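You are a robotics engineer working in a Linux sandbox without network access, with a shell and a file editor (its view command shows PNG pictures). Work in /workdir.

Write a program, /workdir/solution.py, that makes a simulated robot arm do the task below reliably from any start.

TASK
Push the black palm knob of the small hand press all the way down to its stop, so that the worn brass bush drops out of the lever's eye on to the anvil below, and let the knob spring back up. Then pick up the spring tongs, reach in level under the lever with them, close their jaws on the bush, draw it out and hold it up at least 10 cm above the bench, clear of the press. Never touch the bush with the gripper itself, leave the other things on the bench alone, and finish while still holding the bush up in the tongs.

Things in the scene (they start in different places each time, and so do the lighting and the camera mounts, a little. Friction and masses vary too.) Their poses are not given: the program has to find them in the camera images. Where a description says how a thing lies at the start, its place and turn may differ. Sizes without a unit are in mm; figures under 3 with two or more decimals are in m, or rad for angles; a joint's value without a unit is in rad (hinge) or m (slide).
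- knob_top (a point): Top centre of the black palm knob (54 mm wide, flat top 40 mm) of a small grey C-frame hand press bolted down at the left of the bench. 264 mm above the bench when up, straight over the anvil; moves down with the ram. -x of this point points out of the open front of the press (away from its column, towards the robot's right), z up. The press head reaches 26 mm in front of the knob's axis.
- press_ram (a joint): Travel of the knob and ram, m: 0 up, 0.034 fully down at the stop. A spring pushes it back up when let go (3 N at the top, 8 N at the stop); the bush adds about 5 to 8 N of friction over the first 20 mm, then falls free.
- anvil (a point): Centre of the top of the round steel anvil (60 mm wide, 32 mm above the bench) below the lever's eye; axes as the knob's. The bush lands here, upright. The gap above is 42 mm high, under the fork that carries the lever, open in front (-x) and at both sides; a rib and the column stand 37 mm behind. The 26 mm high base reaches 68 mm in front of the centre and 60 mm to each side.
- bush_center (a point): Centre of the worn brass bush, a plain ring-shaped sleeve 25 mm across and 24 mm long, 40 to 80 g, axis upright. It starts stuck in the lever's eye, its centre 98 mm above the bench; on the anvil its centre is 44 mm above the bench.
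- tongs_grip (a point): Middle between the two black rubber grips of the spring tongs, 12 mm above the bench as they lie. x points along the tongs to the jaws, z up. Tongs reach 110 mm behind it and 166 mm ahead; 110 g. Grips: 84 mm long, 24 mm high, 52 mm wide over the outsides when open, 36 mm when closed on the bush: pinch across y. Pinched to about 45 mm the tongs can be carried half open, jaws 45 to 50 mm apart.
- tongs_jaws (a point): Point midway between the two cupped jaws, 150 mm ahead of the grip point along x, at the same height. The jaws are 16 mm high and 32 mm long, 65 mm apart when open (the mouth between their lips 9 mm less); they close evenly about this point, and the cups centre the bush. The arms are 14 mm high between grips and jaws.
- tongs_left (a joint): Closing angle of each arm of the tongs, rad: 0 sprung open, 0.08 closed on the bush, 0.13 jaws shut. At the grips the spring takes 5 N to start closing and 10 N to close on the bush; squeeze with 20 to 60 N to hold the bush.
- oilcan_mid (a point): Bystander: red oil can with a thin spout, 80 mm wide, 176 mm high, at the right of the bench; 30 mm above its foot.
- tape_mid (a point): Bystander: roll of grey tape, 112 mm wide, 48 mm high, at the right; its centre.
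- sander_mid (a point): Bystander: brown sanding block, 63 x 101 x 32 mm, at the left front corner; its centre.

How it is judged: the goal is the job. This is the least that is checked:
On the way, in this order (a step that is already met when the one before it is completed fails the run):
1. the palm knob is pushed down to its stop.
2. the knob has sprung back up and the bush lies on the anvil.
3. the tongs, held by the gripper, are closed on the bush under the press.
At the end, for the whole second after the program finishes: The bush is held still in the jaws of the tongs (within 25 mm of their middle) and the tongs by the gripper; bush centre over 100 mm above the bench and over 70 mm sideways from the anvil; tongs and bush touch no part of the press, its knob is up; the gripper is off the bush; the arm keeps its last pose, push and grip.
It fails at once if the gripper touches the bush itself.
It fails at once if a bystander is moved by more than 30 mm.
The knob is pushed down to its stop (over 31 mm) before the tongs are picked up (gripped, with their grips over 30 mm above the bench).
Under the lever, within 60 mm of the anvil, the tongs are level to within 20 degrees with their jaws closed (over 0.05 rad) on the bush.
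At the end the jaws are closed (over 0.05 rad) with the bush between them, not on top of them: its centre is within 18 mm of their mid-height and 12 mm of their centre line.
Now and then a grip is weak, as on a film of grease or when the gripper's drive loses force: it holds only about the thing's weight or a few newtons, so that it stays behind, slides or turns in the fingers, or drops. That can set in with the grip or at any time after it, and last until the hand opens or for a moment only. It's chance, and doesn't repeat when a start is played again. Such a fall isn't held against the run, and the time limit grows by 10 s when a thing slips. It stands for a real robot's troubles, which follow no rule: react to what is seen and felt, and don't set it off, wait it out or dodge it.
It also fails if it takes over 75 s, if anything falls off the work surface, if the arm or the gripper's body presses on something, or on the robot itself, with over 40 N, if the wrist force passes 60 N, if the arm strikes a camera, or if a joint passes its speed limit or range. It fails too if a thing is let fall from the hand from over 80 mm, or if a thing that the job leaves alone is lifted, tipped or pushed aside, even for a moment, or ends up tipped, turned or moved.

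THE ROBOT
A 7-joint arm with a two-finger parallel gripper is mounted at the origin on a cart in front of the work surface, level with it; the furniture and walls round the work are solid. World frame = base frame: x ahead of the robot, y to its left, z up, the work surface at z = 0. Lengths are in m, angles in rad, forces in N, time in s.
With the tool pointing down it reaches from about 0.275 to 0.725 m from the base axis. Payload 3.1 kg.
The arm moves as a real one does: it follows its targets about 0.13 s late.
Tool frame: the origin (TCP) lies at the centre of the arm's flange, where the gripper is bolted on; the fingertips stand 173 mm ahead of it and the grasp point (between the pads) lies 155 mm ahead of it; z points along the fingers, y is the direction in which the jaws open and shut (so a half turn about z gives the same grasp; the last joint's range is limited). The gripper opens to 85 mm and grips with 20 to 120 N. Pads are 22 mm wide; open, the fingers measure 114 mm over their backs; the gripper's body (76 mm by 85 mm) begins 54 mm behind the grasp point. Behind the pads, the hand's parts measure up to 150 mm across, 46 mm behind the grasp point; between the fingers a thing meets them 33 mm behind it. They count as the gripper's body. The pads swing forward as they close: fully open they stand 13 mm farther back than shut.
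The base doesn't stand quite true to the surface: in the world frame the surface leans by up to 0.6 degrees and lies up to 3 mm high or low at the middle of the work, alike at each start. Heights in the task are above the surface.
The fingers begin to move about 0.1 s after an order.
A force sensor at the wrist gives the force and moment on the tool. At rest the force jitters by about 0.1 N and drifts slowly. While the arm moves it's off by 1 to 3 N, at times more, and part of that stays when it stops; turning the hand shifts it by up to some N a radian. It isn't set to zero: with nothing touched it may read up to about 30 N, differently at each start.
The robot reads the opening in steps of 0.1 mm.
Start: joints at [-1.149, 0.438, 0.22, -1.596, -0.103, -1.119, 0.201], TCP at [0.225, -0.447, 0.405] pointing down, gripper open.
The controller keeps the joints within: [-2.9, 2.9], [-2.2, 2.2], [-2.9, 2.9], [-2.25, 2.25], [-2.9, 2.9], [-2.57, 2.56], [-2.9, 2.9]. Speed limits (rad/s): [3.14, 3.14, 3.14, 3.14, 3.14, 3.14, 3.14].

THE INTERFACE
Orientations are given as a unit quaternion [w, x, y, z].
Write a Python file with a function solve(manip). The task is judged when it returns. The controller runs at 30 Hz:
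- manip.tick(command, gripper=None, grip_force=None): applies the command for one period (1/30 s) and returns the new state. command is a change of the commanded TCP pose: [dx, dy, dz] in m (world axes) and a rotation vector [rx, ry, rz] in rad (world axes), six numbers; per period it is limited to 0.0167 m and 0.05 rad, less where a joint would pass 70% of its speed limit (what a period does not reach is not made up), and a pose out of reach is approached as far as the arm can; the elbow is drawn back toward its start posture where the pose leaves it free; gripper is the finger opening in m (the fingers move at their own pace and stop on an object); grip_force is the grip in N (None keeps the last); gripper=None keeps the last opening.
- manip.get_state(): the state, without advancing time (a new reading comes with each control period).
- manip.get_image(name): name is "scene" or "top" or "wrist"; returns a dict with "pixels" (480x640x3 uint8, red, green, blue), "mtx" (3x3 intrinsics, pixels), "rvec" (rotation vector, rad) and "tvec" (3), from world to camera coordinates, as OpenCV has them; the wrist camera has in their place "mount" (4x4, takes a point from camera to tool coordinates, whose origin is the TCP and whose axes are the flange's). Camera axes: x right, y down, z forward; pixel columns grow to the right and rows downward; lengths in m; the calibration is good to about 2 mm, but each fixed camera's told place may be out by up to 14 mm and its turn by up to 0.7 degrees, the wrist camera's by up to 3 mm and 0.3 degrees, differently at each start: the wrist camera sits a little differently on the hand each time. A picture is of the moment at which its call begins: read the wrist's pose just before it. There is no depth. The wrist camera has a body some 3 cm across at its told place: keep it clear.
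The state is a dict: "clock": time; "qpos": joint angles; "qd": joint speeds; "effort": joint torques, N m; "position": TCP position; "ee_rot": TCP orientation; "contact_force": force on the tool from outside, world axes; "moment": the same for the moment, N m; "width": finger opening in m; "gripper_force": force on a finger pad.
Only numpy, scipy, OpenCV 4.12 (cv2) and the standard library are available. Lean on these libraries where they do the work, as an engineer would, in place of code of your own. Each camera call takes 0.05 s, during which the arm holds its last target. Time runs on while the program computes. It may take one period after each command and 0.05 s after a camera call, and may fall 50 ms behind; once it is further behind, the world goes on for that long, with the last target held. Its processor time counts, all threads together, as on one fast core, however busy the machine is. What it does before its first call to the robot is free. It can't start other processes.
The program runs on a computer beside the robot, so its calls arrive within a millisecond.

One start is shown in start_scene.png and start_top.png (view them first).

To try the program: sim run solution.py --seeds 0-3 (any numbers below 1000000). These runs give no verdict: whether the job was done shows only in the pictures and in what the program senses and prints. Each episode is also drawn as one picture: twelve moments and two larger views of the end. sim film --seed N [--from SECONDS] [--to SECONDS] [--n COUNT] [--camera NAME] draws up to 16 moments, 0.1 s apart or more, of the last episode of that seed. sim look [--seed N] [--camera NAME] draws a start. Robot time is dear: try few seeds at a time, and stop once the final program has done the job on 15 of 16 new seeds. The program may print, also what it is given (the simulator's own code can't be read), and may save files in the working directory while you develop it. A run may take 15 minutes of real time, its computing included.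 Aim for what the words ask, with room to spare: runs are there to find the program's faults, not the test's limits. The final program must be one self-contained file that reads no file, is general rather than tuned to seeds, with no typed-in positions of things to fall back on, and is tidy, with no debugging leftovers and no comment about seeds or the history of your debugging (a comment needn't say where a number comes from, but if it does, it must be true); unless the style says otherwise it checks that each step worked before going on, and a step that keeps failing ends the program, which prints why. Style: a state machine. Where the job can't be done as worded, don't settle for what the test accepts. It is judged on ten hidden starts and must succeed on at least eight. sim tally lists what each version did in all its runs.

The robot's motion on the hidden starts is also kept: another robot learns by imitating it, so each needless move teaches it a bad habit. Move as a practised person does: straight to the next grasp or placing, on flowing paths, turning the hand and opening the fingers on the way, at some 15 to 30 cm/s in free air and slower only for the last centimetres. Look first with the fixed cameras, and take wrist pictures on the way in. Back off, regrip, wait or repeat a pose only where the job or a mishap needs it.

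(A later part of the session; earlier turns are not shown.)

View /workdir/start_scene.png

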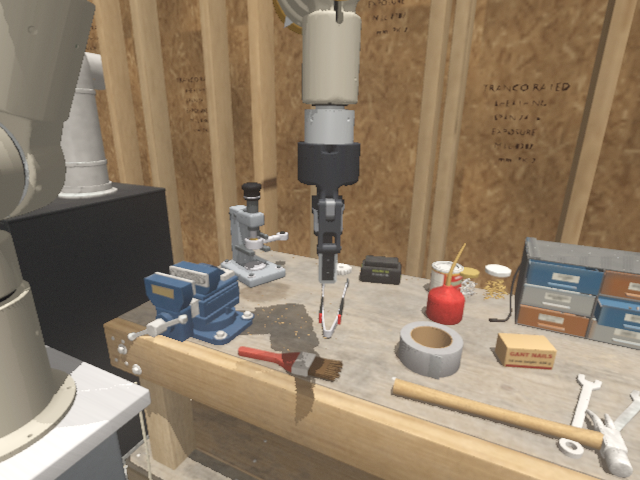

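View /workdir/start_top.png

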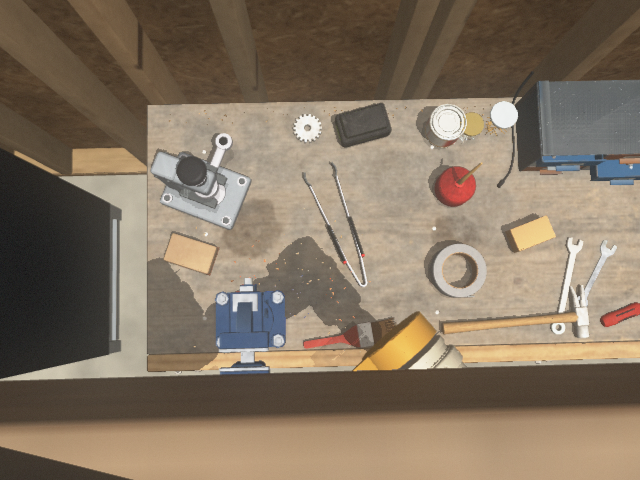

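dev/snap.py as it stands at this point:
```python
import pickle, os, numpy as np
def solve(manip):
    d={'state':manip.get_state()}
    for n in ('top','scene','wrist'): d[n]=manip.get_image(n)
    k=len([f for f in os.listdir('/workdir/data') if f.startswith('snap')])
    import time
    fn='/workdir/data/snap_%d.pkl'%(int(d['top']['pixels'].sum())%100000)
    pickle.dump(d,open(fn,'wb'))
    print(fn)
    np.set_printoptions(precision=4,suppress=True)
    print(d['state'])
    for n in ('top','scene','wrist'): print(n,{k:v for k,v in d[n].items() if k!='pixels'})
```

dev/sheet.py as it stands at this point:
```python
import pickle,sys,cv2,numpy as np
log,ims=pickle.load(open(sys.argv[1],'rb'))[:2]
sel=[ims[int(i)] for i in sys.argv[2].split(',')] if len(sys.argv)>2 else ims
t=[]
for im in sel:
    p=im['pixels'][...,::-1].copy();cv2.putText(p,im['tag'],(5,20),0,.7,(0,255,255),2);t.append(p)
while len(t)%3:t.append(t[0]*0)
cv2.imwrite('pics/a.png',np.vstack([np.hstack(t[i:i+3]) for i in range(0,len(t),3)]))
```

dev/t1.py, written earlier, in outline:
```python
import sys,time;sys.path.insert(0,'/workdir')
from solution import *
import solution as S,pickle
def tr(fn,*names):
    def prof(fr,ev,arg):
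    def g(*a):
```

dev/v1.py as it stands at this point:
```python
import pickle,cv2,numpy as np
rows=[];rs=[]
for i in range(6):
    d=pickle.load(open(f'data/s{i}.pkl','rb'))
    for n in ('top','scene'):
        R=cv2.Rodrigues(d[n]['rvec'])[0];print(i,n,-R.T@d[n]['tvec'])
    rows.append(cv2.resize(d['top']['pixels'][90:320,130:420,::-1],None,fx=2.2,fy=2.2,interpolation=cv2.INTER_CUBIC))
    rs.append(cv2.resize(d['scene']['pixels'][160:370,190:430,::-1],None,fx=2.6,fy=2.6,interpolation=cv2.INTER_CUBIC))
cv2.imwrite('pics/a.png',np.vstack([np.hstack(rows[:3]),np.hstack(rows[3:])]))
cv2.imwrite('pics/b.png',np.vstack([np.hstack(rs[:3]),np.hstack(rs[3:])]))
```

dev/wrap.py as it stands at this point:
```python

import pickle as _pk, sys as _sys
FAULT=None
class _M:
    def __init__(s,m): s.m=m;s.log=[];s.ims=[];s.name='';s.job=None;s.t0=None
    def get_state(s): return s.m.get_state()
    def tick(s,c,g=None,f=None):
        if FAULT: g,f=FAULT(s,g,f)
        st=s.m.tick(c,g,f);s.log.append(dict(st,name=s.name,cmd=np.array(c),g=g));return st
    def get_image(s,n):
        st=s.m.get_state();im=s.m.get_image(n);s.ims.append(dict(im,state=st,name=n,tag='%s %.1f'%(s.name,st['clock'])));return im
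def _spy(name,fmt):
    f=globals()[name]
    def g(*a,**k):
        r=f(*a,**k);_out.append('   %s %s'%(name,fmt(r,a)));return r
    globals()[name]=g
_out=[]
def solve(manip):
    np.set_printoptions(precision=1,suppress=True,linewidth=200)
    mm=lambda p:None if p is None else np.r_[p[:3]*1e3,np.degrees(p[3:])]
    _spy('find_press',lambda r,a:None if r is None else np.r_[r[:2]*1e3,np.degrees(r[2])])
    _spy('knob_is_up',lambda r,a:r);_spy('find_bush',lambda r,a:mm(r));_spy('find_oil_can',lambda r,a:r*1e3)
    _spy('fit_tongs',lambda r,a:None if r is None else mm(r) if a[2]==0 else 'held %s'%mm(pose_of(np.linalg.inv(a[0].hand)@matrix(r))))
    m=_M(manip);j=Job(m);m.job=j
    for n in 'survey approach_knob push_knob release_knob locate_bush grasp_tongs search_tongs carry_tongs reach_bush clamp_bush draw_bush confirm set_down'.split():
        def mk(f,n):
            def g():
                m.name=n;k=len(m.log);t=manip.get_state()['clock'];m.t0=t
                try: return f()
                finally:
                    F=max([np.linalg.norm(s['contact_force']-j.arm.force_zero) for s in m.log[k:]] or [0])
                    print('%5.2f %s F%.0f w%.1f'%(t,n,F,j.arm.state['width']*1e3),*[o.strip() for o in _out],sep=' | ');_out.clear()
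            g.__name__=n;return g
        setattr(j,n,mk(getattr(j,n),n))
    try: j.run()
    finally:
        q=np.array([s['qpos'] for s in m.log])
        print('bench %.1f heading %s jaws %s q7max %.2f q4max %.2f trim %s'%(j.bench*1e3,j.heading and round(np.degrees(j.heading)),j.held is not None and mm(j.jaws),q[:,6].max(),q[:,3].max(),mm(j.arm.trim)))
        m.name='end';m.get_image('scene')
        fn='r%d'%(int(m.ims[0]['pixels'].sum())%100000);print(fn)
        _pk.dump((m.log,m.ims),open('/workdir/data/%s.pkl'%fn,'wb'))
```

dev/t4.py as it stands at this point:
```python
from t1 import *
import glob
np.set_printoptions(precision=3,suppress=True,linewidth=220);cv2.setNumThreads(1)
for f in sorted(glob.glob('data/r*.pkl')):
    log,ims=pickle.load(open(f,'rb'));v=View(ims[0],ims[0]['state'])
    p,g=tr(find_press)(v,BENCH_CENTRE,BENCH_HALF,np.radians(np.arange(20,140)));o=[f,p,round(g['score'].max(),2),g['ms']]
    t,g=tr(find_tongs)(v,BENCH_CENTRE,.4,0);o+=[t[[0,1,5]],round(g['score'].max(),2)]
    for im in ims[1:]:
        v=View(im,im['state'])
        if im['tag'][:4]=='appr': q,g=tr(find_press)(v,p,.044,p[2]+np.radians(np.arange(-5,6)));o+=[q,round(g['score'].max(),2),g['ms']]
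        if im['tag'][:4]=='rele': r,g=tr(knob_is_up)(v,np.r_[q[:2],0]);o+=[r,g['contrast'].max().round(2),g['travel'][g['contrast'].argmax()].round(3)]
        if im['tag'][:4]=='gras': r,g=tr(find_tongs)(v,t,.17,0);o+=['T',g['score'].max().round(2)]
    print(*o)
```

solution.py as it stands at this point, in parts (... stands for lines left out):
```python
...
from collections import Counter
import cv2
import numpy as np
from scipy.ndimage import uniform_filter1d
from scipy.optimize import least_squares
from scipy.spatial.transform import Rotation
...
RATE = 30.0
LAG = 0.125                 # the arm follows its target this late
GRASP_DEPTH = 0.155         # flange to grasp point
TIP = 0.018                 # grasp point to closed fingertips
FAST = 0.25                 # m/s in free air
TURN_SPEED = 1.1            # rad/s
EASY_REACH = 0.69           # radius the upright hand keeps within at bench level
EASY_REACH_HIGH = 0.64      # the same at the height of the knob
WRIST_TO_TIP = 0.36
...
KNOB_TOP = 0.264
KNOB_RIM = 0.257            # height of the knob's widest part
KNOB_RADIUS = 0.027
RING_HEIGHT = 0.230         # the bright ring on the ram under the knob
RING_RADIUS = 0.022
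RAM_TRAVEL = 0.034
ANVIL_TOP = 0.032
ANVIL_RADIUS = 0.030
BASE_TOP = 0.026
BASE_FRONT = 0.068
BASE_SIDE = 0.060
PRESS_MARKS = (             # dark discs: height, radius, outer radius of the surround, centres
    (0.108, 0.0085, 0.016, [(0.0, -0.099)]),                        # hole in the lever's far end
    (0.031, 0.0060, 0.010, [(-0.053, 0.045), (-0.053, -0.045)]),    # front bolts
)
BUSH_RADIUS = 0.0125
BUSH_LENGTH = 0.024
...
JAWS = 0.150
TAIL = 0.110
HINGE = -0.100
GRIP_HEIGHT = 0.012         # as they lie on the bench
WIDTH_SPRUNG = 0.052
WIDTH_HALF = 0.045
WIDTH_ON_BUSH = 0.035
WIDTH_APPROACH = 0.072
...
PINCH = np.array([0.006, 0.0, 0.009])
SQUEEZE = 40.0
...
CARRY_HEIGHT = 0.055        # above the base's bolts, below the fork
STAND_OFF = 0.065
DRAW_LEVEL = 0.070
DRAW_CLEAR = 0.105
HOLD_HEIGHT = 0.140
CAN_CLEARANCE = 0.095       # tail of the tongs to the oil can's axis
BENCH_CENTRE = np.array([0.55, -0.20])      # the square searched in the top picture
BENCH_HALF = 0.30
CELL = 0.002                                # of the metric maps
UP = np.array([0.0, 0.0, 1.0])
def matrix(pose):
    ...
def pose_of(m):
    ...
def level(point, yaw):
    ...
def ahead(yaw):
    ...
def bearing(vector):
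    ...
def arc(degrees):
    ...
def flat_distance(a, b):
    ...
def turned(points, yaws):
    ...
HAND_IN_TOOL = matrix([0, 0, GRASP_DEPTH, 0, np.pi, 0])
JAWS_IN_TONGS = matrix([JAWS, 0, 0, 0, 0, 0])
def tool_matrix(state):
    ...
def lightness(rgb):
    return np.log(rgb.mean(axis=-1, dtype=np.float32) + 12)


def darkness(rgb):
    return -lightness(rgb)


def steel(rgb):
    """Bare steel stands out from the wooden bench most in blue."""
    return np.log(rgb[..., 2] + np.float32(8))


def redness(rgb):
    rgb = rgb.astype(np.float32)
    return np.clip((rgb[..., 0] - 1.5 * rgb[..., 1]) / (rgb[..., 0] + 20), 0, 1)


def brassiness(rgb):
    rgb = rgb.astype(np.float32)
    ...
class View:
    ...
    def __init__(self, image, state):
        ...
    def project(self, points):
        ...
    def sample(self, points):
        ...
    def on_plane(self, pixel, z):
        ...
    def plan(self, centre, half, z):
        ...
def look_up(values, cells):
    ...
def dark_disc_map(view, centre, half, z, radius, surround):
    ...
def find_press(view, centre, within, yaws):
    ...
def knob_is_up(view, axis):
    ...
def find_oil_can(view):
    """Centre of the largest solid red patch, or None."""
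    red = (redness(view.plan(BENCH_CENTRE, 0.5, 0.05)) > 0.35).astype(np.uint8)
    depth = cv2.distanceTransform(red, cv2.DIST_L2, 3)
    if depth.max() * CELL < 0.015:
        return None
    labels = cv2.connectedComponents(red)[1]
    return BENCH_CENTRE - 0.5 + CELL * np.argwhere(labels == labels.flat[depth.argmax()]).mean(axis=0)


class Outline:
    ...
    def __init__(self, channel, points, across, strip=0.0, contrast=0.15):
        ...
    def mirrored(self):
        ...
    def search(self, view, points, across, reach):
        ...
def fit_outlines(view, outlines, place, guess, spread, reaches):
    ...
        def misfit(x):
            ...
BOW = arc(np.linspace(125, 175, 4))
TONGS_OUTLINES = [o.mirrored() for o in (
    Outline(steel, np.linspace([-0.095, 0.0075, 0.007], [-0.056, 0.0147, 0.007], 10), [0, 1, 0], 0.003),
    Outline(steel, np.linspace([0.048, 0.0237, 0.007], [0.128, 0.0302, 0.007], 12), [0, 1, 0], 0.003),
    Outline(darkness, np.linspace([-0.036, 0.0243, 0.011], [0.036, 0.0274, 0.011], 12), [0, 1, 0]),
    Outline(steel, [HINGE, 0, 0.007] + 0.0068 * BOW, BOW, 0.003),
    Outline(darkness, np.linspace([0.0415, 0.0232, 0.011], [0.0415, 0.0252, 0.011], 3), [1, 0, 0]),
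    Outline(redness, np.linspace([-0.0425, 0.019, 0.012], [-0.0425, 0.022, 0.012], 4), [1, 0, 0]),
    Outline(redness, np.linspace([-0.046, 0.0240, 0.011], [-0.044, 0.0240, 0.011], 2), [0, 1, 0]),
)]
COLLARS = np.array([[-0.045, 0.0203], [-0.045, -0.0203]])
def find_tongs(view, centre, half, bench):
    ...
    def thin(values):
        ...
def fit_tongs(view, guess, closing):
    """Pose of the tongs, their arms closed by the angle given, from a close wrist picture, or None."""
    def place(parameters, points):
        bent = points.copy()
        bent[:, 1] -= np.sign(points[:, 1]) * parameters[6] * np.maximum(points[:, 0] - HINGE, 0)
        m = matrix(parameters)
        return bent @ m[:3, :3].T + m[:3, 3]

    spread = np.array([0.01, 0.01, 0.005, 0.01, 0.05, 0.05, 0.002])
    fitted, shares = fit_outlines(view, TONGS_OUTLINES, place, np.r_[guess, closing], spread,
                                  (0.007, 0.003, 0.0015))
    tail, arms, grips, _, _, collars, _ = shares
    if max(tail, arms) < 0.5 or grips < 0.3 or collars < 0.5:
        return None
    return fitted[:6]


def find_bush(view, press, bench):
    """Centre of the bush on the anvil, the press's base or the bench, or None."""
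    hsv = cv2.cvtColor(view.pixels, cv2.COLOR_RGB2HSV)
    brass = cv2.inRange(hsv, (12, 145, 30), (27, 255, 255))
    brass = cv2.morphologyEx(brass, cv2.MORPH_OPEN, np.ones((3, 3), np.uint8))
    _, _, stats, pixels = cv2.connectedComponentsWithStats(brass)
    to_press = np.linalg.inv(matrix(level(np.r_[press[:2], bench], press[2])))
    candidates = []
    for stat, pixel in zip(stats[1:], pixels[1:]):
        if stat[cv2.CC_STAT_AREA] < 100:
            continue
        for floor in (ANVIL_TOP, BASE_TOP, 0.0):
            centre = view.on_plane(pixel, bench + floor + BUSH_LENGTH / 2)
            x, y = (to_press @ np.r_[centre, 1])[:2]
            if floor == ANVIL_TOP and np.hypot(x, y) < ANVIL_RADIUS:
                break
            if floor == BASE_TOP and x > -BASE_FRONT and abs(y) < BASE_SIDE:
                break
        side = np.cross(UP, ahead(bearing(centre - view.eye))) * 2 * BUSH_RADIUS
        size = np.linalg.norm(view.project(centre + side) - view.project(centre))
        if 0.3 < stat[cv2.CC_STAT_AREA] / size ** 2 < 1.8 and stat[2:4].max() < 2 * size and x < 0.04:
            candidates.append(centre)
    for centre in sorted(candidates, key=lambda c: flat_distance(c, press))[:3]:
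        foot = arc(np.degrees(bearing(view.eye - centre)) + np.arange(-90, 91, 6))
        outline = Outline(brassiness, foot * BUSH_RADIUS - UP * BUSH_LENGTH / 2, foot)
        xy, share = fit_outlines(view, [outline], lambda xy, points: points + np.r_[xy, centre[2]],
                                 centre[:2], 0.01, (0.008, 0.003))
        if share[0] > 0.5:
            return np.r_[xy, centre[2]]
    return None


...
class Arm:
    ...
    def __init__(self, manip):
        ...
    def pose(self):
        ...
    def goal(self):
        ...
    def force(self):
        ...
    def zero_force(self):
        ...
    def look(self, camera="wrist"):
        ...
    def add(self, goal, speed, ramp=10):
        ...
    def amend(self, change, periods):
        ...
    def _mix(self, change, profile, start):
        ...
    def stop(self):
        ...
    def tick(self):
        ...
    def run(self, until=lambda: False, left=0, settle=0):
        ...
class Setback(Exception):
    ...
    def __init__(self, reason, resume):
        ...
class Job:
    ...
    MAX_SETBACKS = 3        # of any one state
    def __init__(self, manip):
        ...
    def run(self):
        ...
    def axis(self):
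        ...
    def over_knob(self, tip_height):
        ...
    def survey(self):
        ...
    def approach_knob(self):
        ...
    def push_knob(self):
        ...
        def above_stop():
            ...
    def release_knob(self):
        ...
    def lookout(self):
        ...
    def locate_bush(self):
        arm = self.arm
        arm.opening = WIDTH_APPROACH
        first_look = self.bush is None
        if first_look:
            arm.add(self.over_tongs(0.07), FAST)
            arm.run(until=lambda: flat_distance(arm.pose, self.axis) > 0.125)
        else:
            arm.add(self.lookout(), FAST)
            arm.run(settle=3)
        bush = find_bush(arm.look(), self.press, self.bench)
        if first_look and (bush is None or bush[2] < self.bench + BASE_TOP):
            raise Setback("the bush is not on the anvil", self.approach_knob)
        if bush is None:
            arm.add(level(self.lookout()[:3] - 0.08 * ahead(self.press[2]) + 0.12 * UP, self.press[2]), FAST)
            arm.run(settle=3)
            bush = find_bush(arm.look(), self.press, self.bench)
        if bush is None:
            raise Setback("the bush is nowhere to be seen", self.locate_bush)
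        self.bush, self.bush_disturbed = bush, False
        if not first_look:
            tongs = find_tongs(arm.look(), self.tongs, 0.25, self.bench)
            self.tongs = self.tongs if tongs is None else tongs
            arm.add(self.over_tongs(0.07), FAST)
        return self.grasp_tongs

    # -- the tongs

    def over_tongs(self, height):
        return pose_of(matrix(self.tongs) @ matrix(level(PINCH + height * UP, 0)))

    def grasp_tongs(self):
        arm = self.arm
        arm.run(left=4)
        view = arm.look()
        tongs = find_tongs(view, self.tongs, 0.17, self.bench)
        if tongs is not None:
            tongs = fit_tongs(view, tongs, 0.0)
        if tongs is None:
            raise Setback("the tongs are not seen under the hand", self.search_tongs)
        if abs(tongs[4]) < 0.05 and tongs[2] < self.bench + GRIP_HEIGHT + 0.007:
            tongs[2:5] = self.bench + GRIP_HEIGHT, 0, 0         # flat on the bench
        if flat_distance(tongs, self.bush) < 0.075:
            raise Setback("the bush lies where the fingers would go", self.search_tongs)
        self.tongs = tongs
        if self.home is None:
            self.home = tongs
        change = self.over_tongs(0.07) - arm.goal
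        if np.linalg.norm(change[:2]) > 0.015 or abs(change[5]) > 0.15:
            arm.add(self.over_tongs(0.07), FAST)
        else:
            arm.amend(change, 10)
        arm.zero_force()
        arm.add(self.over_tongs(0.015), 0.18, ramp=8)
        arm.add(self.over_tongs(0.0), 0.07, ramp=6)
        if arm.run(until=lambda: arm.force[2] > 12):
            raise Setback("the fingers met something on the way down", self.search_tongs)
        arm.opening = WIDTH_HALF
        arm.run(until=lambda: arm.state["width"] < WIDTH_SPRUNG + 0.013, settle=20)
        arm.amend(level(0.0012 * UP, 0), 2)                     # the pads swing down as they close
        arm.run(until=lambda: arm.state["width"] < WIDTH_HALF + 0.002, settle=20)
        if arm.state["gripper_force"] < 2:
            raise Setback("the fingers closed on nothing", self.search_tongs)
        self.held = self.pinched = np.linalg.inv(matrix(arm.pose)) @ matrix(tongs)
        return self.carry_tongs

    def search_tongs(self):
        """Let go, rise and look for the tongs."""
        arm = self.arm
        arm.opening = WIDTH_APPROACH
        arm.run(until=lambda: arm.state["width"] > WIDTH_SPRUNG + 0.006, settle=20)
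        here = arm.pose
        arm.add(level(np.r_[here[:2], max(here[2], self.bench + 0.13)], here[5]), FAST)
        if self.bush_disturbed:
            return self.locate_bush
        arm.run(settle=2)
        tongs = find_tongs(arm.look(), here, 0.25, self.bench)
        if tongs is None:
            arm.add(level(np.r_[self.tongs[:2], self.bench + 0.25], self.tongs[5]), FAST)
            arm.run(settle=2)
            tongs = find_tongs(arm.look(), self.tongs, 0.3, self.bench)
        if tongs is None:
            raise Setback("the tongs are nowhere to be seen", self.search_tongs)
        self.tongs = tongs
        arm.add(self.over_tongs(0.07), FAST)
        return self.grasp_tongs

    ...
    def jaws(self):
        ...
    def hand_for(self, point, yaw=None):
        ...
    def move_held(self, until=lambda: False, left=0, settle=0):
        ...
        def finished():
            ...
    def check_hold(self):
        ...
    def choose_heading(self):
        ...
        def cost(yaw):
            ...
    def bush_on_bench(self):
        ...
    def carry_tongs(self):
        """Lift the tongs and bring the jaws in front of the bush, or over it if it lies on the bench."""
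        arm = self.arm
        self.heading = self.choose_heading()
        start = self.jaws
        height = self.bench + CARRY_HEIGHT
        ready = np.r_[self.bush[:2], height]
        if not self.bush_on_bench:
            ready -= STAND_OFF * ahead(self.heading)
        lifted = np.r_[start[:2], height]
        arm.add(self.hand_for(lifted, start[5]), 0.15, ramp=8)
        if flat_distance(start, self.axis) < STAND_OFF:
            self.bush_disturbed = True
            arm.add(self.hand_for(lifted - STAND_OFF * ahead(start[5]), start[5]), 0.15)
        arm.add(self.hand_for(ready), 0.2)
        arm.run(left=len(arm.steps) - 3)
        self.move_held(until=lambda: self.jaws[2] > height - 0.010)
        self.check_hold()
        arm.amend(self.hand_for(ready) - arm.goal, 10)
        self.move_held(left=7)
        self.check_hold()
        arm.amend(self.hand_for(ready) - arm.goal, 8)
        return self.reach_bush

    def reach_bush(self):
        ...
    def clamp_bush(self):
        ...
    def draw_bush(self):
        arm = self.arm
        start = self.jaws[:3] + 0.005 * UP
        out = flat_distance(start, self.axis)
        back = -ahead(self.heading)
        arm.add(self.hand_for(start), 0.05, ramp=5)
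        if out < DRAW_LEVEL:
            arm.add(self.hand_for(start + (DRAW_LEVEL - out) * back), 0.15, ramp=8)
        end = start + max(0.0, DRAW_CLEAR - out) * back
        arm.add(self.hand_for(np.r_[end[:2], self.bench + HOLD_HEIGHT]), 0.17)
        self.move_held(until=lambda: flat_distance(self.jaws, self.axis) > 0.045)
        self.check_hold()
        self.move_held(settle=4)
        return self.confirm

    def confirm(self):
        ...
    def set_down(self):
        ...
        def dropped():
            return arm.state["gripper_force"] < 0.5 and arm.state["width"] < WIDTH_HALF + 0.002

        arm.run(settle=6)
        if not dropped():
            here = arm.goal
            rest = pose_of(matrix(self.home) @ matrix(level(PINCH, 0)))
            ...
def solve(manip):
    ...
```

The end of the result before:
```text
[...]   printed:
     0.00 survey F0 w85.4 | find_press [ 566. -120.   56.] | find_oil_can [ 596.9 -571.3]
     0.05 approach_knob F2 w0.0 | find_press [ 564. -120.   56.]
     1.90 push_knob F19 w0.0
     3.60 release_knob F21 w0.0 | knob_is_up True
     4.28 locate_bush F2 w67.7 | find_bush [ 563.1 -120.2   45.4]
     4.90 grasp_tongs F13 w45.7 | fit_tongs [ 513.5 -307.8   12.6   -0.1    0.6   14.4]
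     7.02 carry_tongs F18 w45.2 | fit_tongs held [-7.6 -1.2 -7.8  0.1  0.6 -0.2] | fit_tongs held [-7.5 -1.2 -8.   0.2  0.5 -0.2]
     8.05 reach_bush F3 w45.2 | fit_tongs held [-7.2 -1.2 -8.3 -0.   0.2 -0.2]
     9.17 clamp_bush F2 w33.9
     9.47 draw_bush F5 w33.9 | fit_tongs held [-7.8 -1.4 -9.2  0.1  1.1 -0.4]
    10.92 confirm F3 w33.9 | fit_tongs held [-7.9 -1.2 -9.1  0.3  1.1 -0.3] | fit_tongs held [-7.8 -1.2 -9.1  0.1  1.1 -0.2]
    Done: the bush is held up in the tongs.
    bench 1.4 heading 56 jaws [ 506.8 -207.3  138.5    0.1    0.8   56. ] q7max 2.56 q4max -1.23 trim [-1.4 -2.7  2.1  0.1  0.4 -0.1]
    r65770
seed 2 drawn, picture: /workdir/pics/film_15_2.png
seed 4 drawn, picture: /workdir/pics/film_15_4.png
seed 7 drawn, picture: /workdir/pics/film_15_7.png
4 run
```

```bash
cd /workdir; wc -l solution.py; sed -i 's/lambda r,a:r\*1e3/lambda r,a:None if r is None else r*1e3/' dev/wrap.py; sim run dev/snap.py --seeds 6 | grep pkl; mv data/snap_*.pkl data/s6.pkl; python dev/sheet.py data/r31593.pkl 3,8,9,10,12,13
cat > dev/t5.py <<'E'
from t1 import *
np.set_printoptions(precision=2,suppress=True,linewidth=220)
log,ims=pickle.load(open('data/r31593.pkl','rb'))
for i in (8,9):
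    im=ims[i];v=View(im,im['state']);r,g=tr(fit_tongs)(v,pose_of(v.hand@matrix([-.006,0,-.009,0,0,0])),(.052-v.width)/.2);p=pose_of(np.linalg.inv(v.hand)@matrix(g['fitted']));print(im['tag'],p[:3]*1e3,np.degrees(p[3:]),g['fitted'][6]*1e3,g['shares'])
f0=[s for s in log if s['name']=='grasp_tongs'][20]['contact_force']
for s in log:
    if 7.3<s['clock']<8.25 or 13.4<s['clock']<14.1:print(round(s['clock'],2),s['name'],round(s['position'][2]*1e3-155,1),round(s['cmd'][2]*1e3,1),round(s['width']*1e3,1),round(s['gripper_force'],1),s['contact_force']-f0)
o=[]
for i in range(7):
    d=pickle.load(open(f'data/s{i}.pkl','rb'));v=View(d['top'],d['state']);p=v.plan(np.array([.6,-.53]),.13,.05);o.append(np.vstack([p[...,::-1],cv2.cvtColor((redness(p)*255).astype(np.uint8),8)]))
    print(np.percentile(redness(p),[94,95,96,99]),find_oil_can(v))
cv2.imwrite('pics/b.png',cv2.resize(np.hstack(o),None,fx=2,fy=2))
E
python dev/t5.py
```

View /workdir/pics/a.png

View /workdir/pics/b.png

```text
840 solution.py
    /workdir/data/snap_95352.pkl
draw_bush 11.1 [-6.43  0.   -9.2 ] [0.04 0.89 0.09] 83.44472691056514 [0.9  0.17 0.71 0.   1.   1.   1.  ]
confirm 11.9 [-5.94 -0.09 -9.89] [0.1  0.31 0.2 ] 82.3445362573508 [0.3  0.12 0.75 0.   1.   1.   1.  ]
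7.32 grasp_tongs 53.8 -3.5 71.9 0.0 [-1.02 -0.6   0.15]
7.35 grasp_tongs 48.2 -2.9 71.9 0.0 [-1.1  -0.08 -0.14]
7.38 grasp_tongs 43.1 -2.5 71.9 0.0 [-0.98 -0.08 -0.43]
7.42 grasp_tongs 38.7 -2.4 71.9 0.0 [-0.71 -0.41 -0.56]
7.45 grasp_tongs 35.2 -2.4 71.9 0.0 [-0.75 -0.24 -0.31]
7.48 grasp_tongs 32.3 -2.3 71.9 0.0 [-0.68 -0.14 -0.14]
7.52 grasp_tongs 30.0 -1.8 71.9 0.0 [-0.36  0.06  0.01]
7.55 grasp_tongs 27.9 -1.2 71.9 0.0 [-0.36 -0.26  0.46]
7.58 grasp_tongs 25.9 -0.5 71.9 0.0 [-0.29 -0.39  0.65]
7.62 grasp_tongs 24.2 -0.1 71.9 0.0 [-0.4  -0.5   0.45]
7.65 grasp_tongs 22.8 0.0 71.9 0.0 [-0.7  -0.34  0.01]
7.68 grasp_tongs 21.8 0.0 71.9 0.0 [-0.63 -0.39 -0.07]
7.72 grasp_tongs 21.3 -0.0 71.9 0.0 [-0.69 -0.09 -0.25]
7.75 grasp_tongs 21.2 -0.0 68.5 0.0 [-0.72 -0.08 -0.15]
7.78 grasp_tongs 21.2 -0.0 63.9 0.0 [-0.84 -0.17  0.38]
7.82 grasp_tongs 21.0 0.6 59.0 0.0 [-0.53 -0.2   0.66]
7.85 grasp_tongs 20.7 0.6 54.1 0.0 [-0.77 -0.38  0.25]
7.88 grasp_tongs 21.0 0.0 49.2 10.3 [-1.11  0.79 15.67]
7.92 grasp_tongs 21.6 0.0 45.7 8.5 [-1.78  1.63 10.04]
7.95 carry_tongs 21.6 0.1 45.4 15.2 [-3.45  4.47 29.98]
7.98 carry_tongs 21.6 0.6 45.4 15.3 [-2.97  4.9  28.87]
8.02 carry_tongs 21.5 1.5 45.4 15.4 [-3.55  4.72 29.4 ]
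8.05 carry_tongs 21.2 2.6 45.3 10.0 [-1.07  0.3  18.3 ]
8.08 carry_tongs 21.2 3.8 45.3 8.7 [-0.52 -0.17 10.43]
8.12 carry_tongs 21.4 4.7 45.2 5.9 [-0.6  -0.49 -0.35]
8.15 carry_tongs 22.2 5.3 45.2 5.8 [-0.2  -0.35 -2.47]
8.18 carry_tongs 24.5 5.4 45.2 5.8 [-0.78 -0.14 -2.38]
8.22 carry_tongs 28.5 5.3 45.2 5.8 [-1.59  0.21 -2.42]
13.43 set_down 50.8 -2.5 33.9 39.9 [-1.53 -0.26 -1.51]
13.47 set_down 47.6 -2.5 33.9 39.9 [-0.9  -0.69 -0.79]
13.5 set_down 44.3 -2.4 33.9 39.9 [-0.65 -0.51 -1.25]
13.53 set_down 41.0 -2.4 33.9 39.9 [-0.5   0.35 -1.42]
13.57 set_down 37.9 -2.3 33.9 39.9 [-0.65  0.3  -1.47]
13.6 set_down 35.0 -2.2 33.9 39.9 [-0.89 -0.42 -1.47]
13.63 set_down 32.1 -1.9 33.9 39.9 [-0.58 -0.11 -1.27]
13.67 set_down 29.5 -1.5 33.9 39.9 [-0.66 -0.19 -1.36]
13.7 set_down 27.1 -1.1 33.9 39.9 [-0.7  -0.45 -1.58]
13.73 set_down 25.0 -0.7 33.9 39.9 [-0.81 -0.13 -1.32]
13.77 set_down 23.3 -0.3 33.9 40.3 [-0.41  0.65  1.46]
13.8 set_down 22.8 -0.1 33.9 41.4 [-2.19  8.92 21.77]
13.83 search_tongs 22.7 0.0 33.9 42.1 [-3.27  8.63 27.67]
13.87 search_tongs 22.6 0.0 33.9 42.7 [-4.01 11.09 36.27]
13.9 search_tongs 22.6 0.0 33.9 42.8 [-4.19 12.06 34.24]
13.93 search_tongs 22.0 0.0 37.4 5.5 [-0.52 -0.04 11.86]
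13.97 search_tongs 21.2 0.0 42.2 4.2 [0.61 0.38 7.44]
14.0 search_tongs 20.7 0.0 47.1 5.1 [-1.49 -0.6  -0.62]
14.03 search_tongs 20.4 0.0 52.1 3.9 [-0.82 -0.23 -0.76]
14.07 search_tongs 20.1 0.0 57.0 0.0 [-0.5  -0.15  0.39]
[0.45 0.46 0.47 0.49] [ 0.65 -0.52]
[0.43 0.46 0.47 0.5 ] [ 0.6  -0.53]
[0.45 0.47 0.48 0.52] [ 0.62 -0.54]
[0.44 0.46 0.47 0.49] [ 0.6  -0.57]
[0.46 0.49 0.5  0.52] [ 0.6  -0.52]
[0.46 0.49 0.5  0.53] [ 0.54 -0.49]
[0.29 0.34 0.36 0.38] None
```

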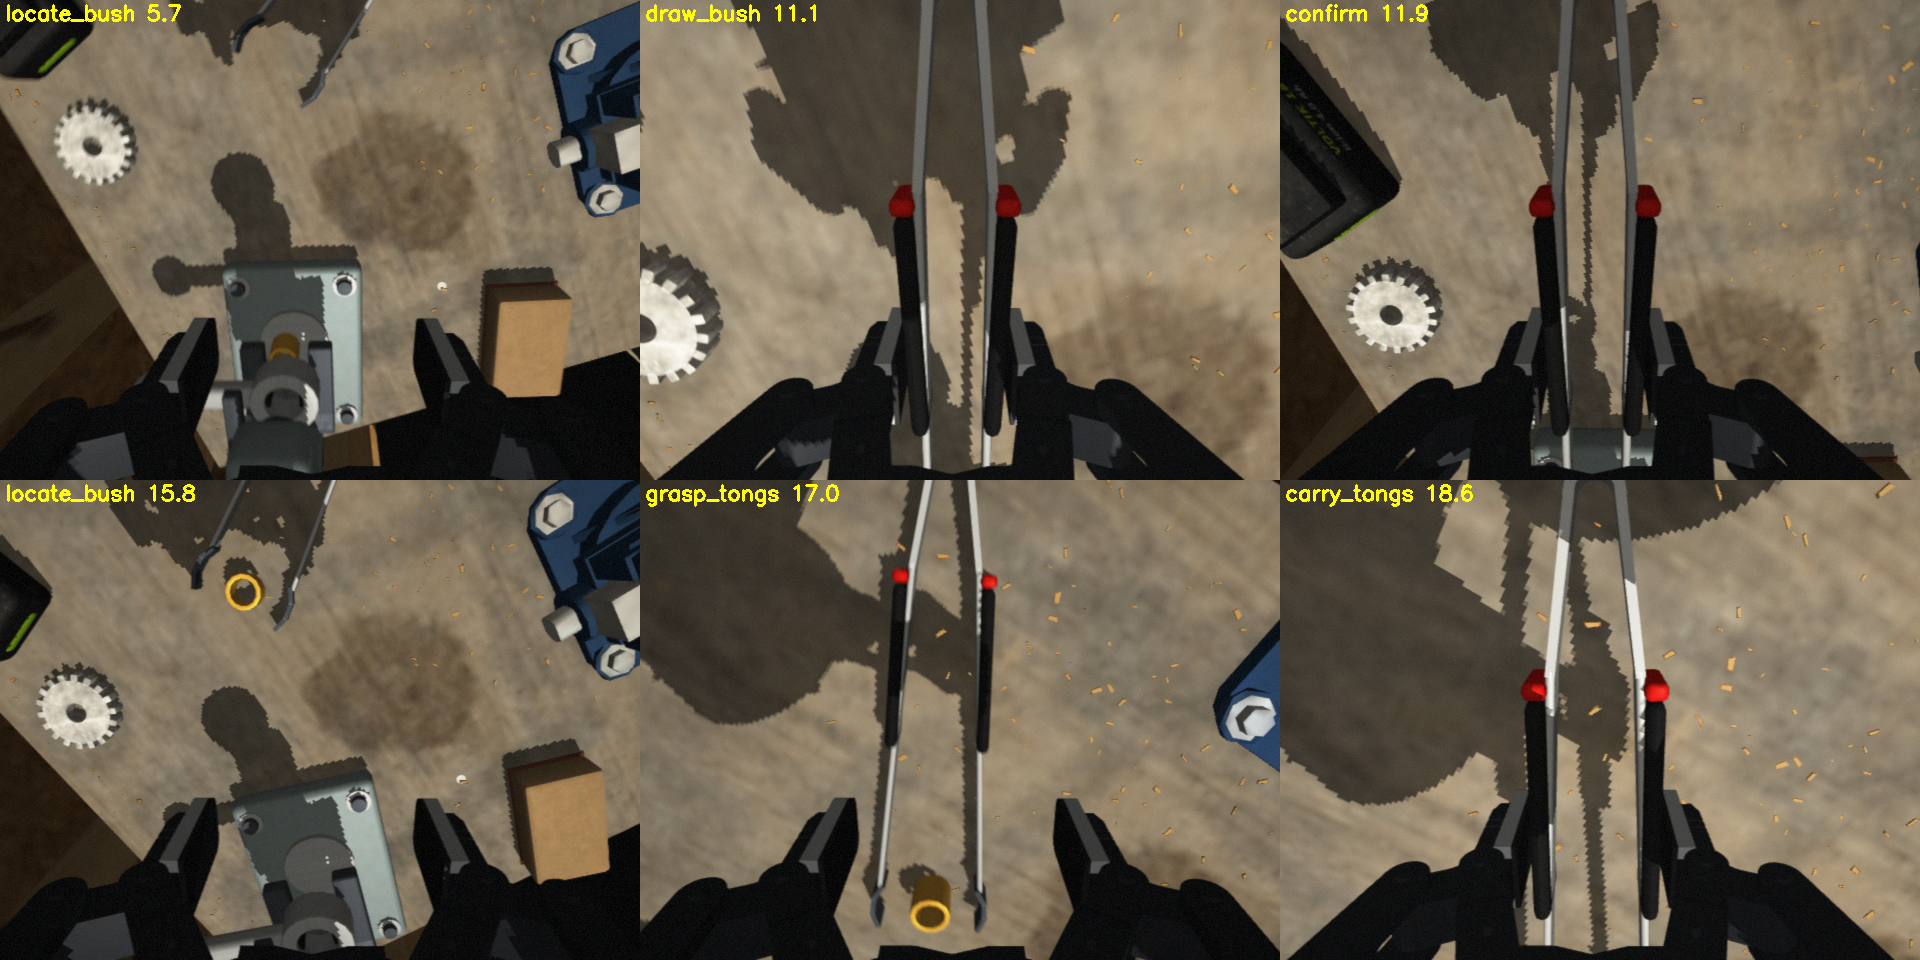

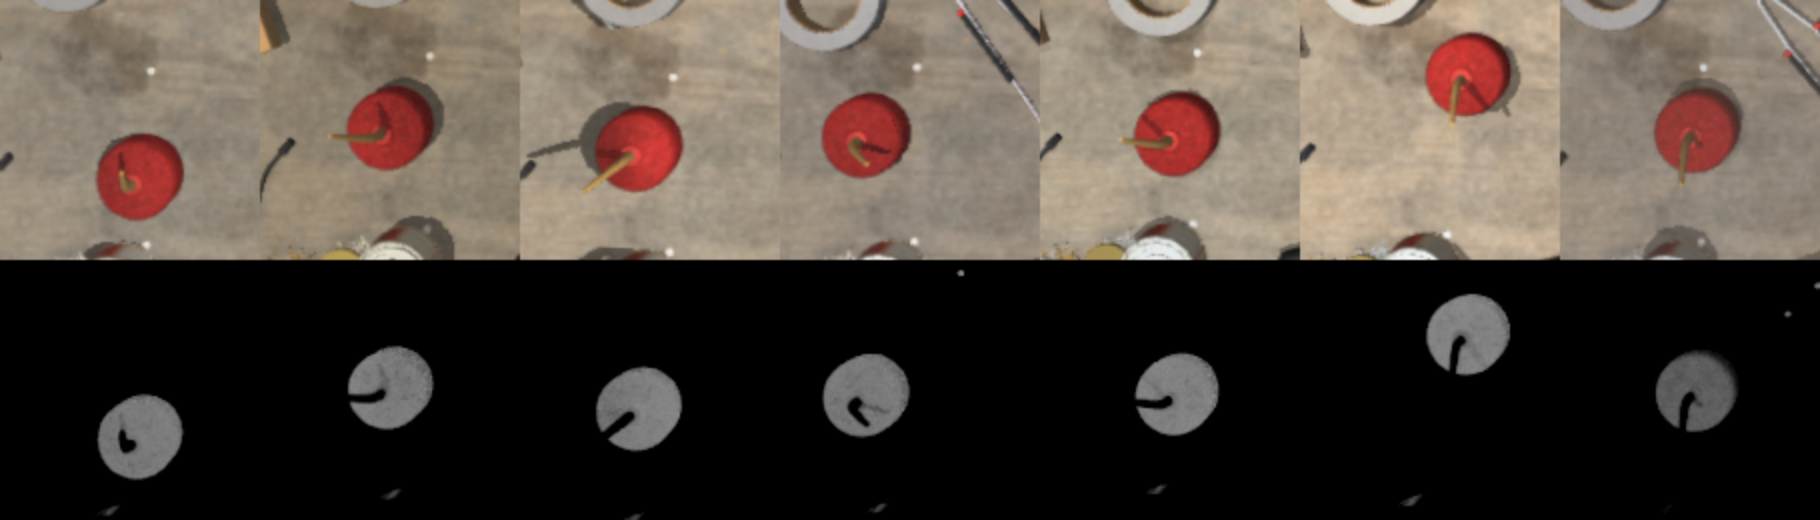

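```bash
cd /workdir; cat > dev/ed.py <<'E'
s=open('solution.py').read()
def rep(a,b):
    global s
    assert s.count(a)==1,a
    s=s.replace(a,b)
def between(a,b,new):
    global s
    i=s.index(a);j=s.index(b,i);s=s[:i]+new+s[j:]
def done(): open('solution.py','w').write(s)
E
cat > dev/p.py <<'E'
from ed import *
between('def steel(','def redness','''def steel(rgb):
    """Bare steel is bluer than the wooden bench, in sun or shade, and mostly lighter too."""
    rgb = np.log(rgb + np.float32(12))
    return 2 * rgb[..., 2] - 1.5 * rgb[..., 0]


''')
rep('0.05)) > 0.35)','0.05)) > 0.15)')
rep('''    tail, arms, grips, _, _, collars, _ = shares
    if max(tail, arms) < 0.5 or''','''    tail, arms, grips, _, grip_ends, collars, _ = shares
    if max(tail, arms, grip_ends) < 0.5 or''')
between('    for centre in sorted(candidates','# ------','''    best, best_share = None, 0.3
    for centre in sorted(candidates, key=lambda c: flat_distance(c, press))[:3]:
        foot = arc(np.degrees(bearing(view.eye - centre)) + np.arange(-90, 91, 6))
        outline = Outline(brassiness, foot * BUSH_RADIUS - UP * BUSH_LENGTH / 2, foot)
        xy, (share,) = fit_outlines(view, [outline], lambda xy, points: points + np.r_[xy, centre[2]],
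                                    centre[:2], 0.01, (0.008, 0.003))
        if share > best_share:
            best, best_share = np.r_[xy, centre[2]], share + 0.2     # nearer the press is likelier
    return best


''')
between('        arm.run(until=lambda: arm.state["width"] < WIDTH_SPRUNG + 0.013','        arm.run(until=lambda: arm.state["width"] < WIDTH_HALF','''        arm.run(settle=3)
        arm.amend(level(0.0025 * UP, 0), 4)     # the pads swing down as they close: give way
''')
rep('matrix(level(PINCH, 0)))','matrix(level(PINCH + 0.005 * UP, 0)))')
rep('self.bench + 0.13)','self.bench + 0.10)')
rep('''        self.heading = self.choose_heading()
        start = self.jaws
''','''        start = self.jaws
        if flat_distance(start, self.bush) < 0.010:     # they were dropped with the bush in their jaws
            self.heading = start[5]
            return self.reach_bush
        self.heading = self.choose_heading()
''')
done()
E
python dev/p.py; cat > dev/t6.py <<'E'
from t1 import *
import glob
np.set_printoptions(precision=2,suppress=True,linewidth=220)
for f in sorted(glob.glob('data/r*.pkl')):
  log,ims=pickle.load(open(f,'rb'));R=[];sh=[]
  for im in ims:
    if im['tag'][:5] in('carry','reach','draw_','confi'):
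        v=View(im,im['state']);r,g=tr(fit_tongs)(v,pose_of(v.hand@matrix([-.004,0,-.009,0,0,0])),(.052-v.width)/.2);p=pose_of(np.linalg.inv(v.hand)@matrix(g['fitted'])@JAWS_IN_TONGS);R.append(p[:3]*1e3 if r is not None else [np.nan]*3);sh.append(g['shares'])
  R=np.array(R);print(f,'y',R[:,1],'z',R[:,2],np.min(sh,0))
E
export OPENBLAS_NUM_THREADS=1; python dev/t6.py; python dev/t4.py;python dev/t5.py | tail -2
```

```text
data/r15406.pkl y [-0.86 -0.61 -0.63 -0.61 -0.78 -0.73] z [ -8.2   -8.09  -7.98 -11.99 -11.93 -11.66] [1.   0.   0.67 0.25 1.   1.   1.  ]
data/r31593.pkl y [ 0.33  0.02  0.22  0.28 -0.1   0.1  -0.1   0.1  -0.03  0.    0.12] z [ -8.63  -7.99  -8.22 -11.13 -11.54 -10.4  -10.47 -10.1  -12.04 -13.73 -13.68] [1.   0.04 0.67 0.   0.83 1.   1.  ]
data/r3705.pkl y [0.65 0.66 0.36 0.63 0.6  0.51] z [-5.31 -5.69 -5.39 -9.02 -9.36 -9.26] [1.   0.   0.67 0.25 0.67 1.   1.  ]
data/r64138.pkl y [0.57 0.55 0.71 0.93 0.8  0.81] z [ -8.71  -6.49  -8.72 -13.48 -13.71 -13.7 ] [1.   0.   0.71 0.25 0.17 1.   1.  ]
data/r65770.pkl y [-1.74 -1.79 -1.73 -1.99 -2.11 -1.94] z [ -9.22  -9.12  -8.82 -11.98 -12.43 -11.82] [1.   0.   0.67 0.   1.   1.   1.  ]
data/r76978.pkl y [-0.56 -0.28 -0.82 -0.6  -0.65 -0.72] z [-10.9  -10.9  -11.04 -14.28 -14.31 -14.29] [1.   0.04 0.67 0.   1.   1.   1.  ]
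data/r15406.pkl [ 0.626 -0.112  1.274] 2.57 32 [ 0.504 -0.437  0.681] 1.44 [ 0.626 -0.102  1.292] 2.83 7 True 0.6 -0.002 T 1.48
data/r31593.pkl [ 0.692 -0.03   1.222] 2.54 29 [ 0.479 -0.322  0.506] 1.46 [ 0.676 -0.036  1.239] 2.44 7 True 0.27 -0.004 T 1.5 T 1.5
data/r3705.pkl [ 0.674 -0.028  1.187] 2.66 28 [ 0.47  -0.247  0.07 ] 1.47 [ 0.664 -0.026  1.204] 2.7 7 [ 0.664 -0.026  1.204] 3.6 7 True 0.56 0.0 T 1.49
data/r64138.pkl [ 0.688 -0.136  1.117] 2.74 28 [ 0.497 -0.315  0.524] 1.5 [ 0.69  -0.138  1.117] 2.6 7 [ 0.69  -0.136  1.117] 3.05 7 True 0.65 0.003 T 1.5
data/r65770.pkl [ 0.566 -0.12   0.977] 2.67 28 [ 0.519 -0.305  0.244] 1.44 [ 0.564 -0.12   0.977] 3.18 7 True 0.61 0.0 T 1.5
data/r76978.pkl [ 0.608 -0.11   1.065] 2.68 28 [ 0.507 -0.324  0.384] 1.48 [ 0.618 -0.114  1.1  ] 3.09 7 True 0.56 0.0 T 1.5
[0.46 0.49 0.5  0.53] [ 0.54 -0.49]
[0.29 0.34 0.36 0.38] [ 0.6  -0.52]
```

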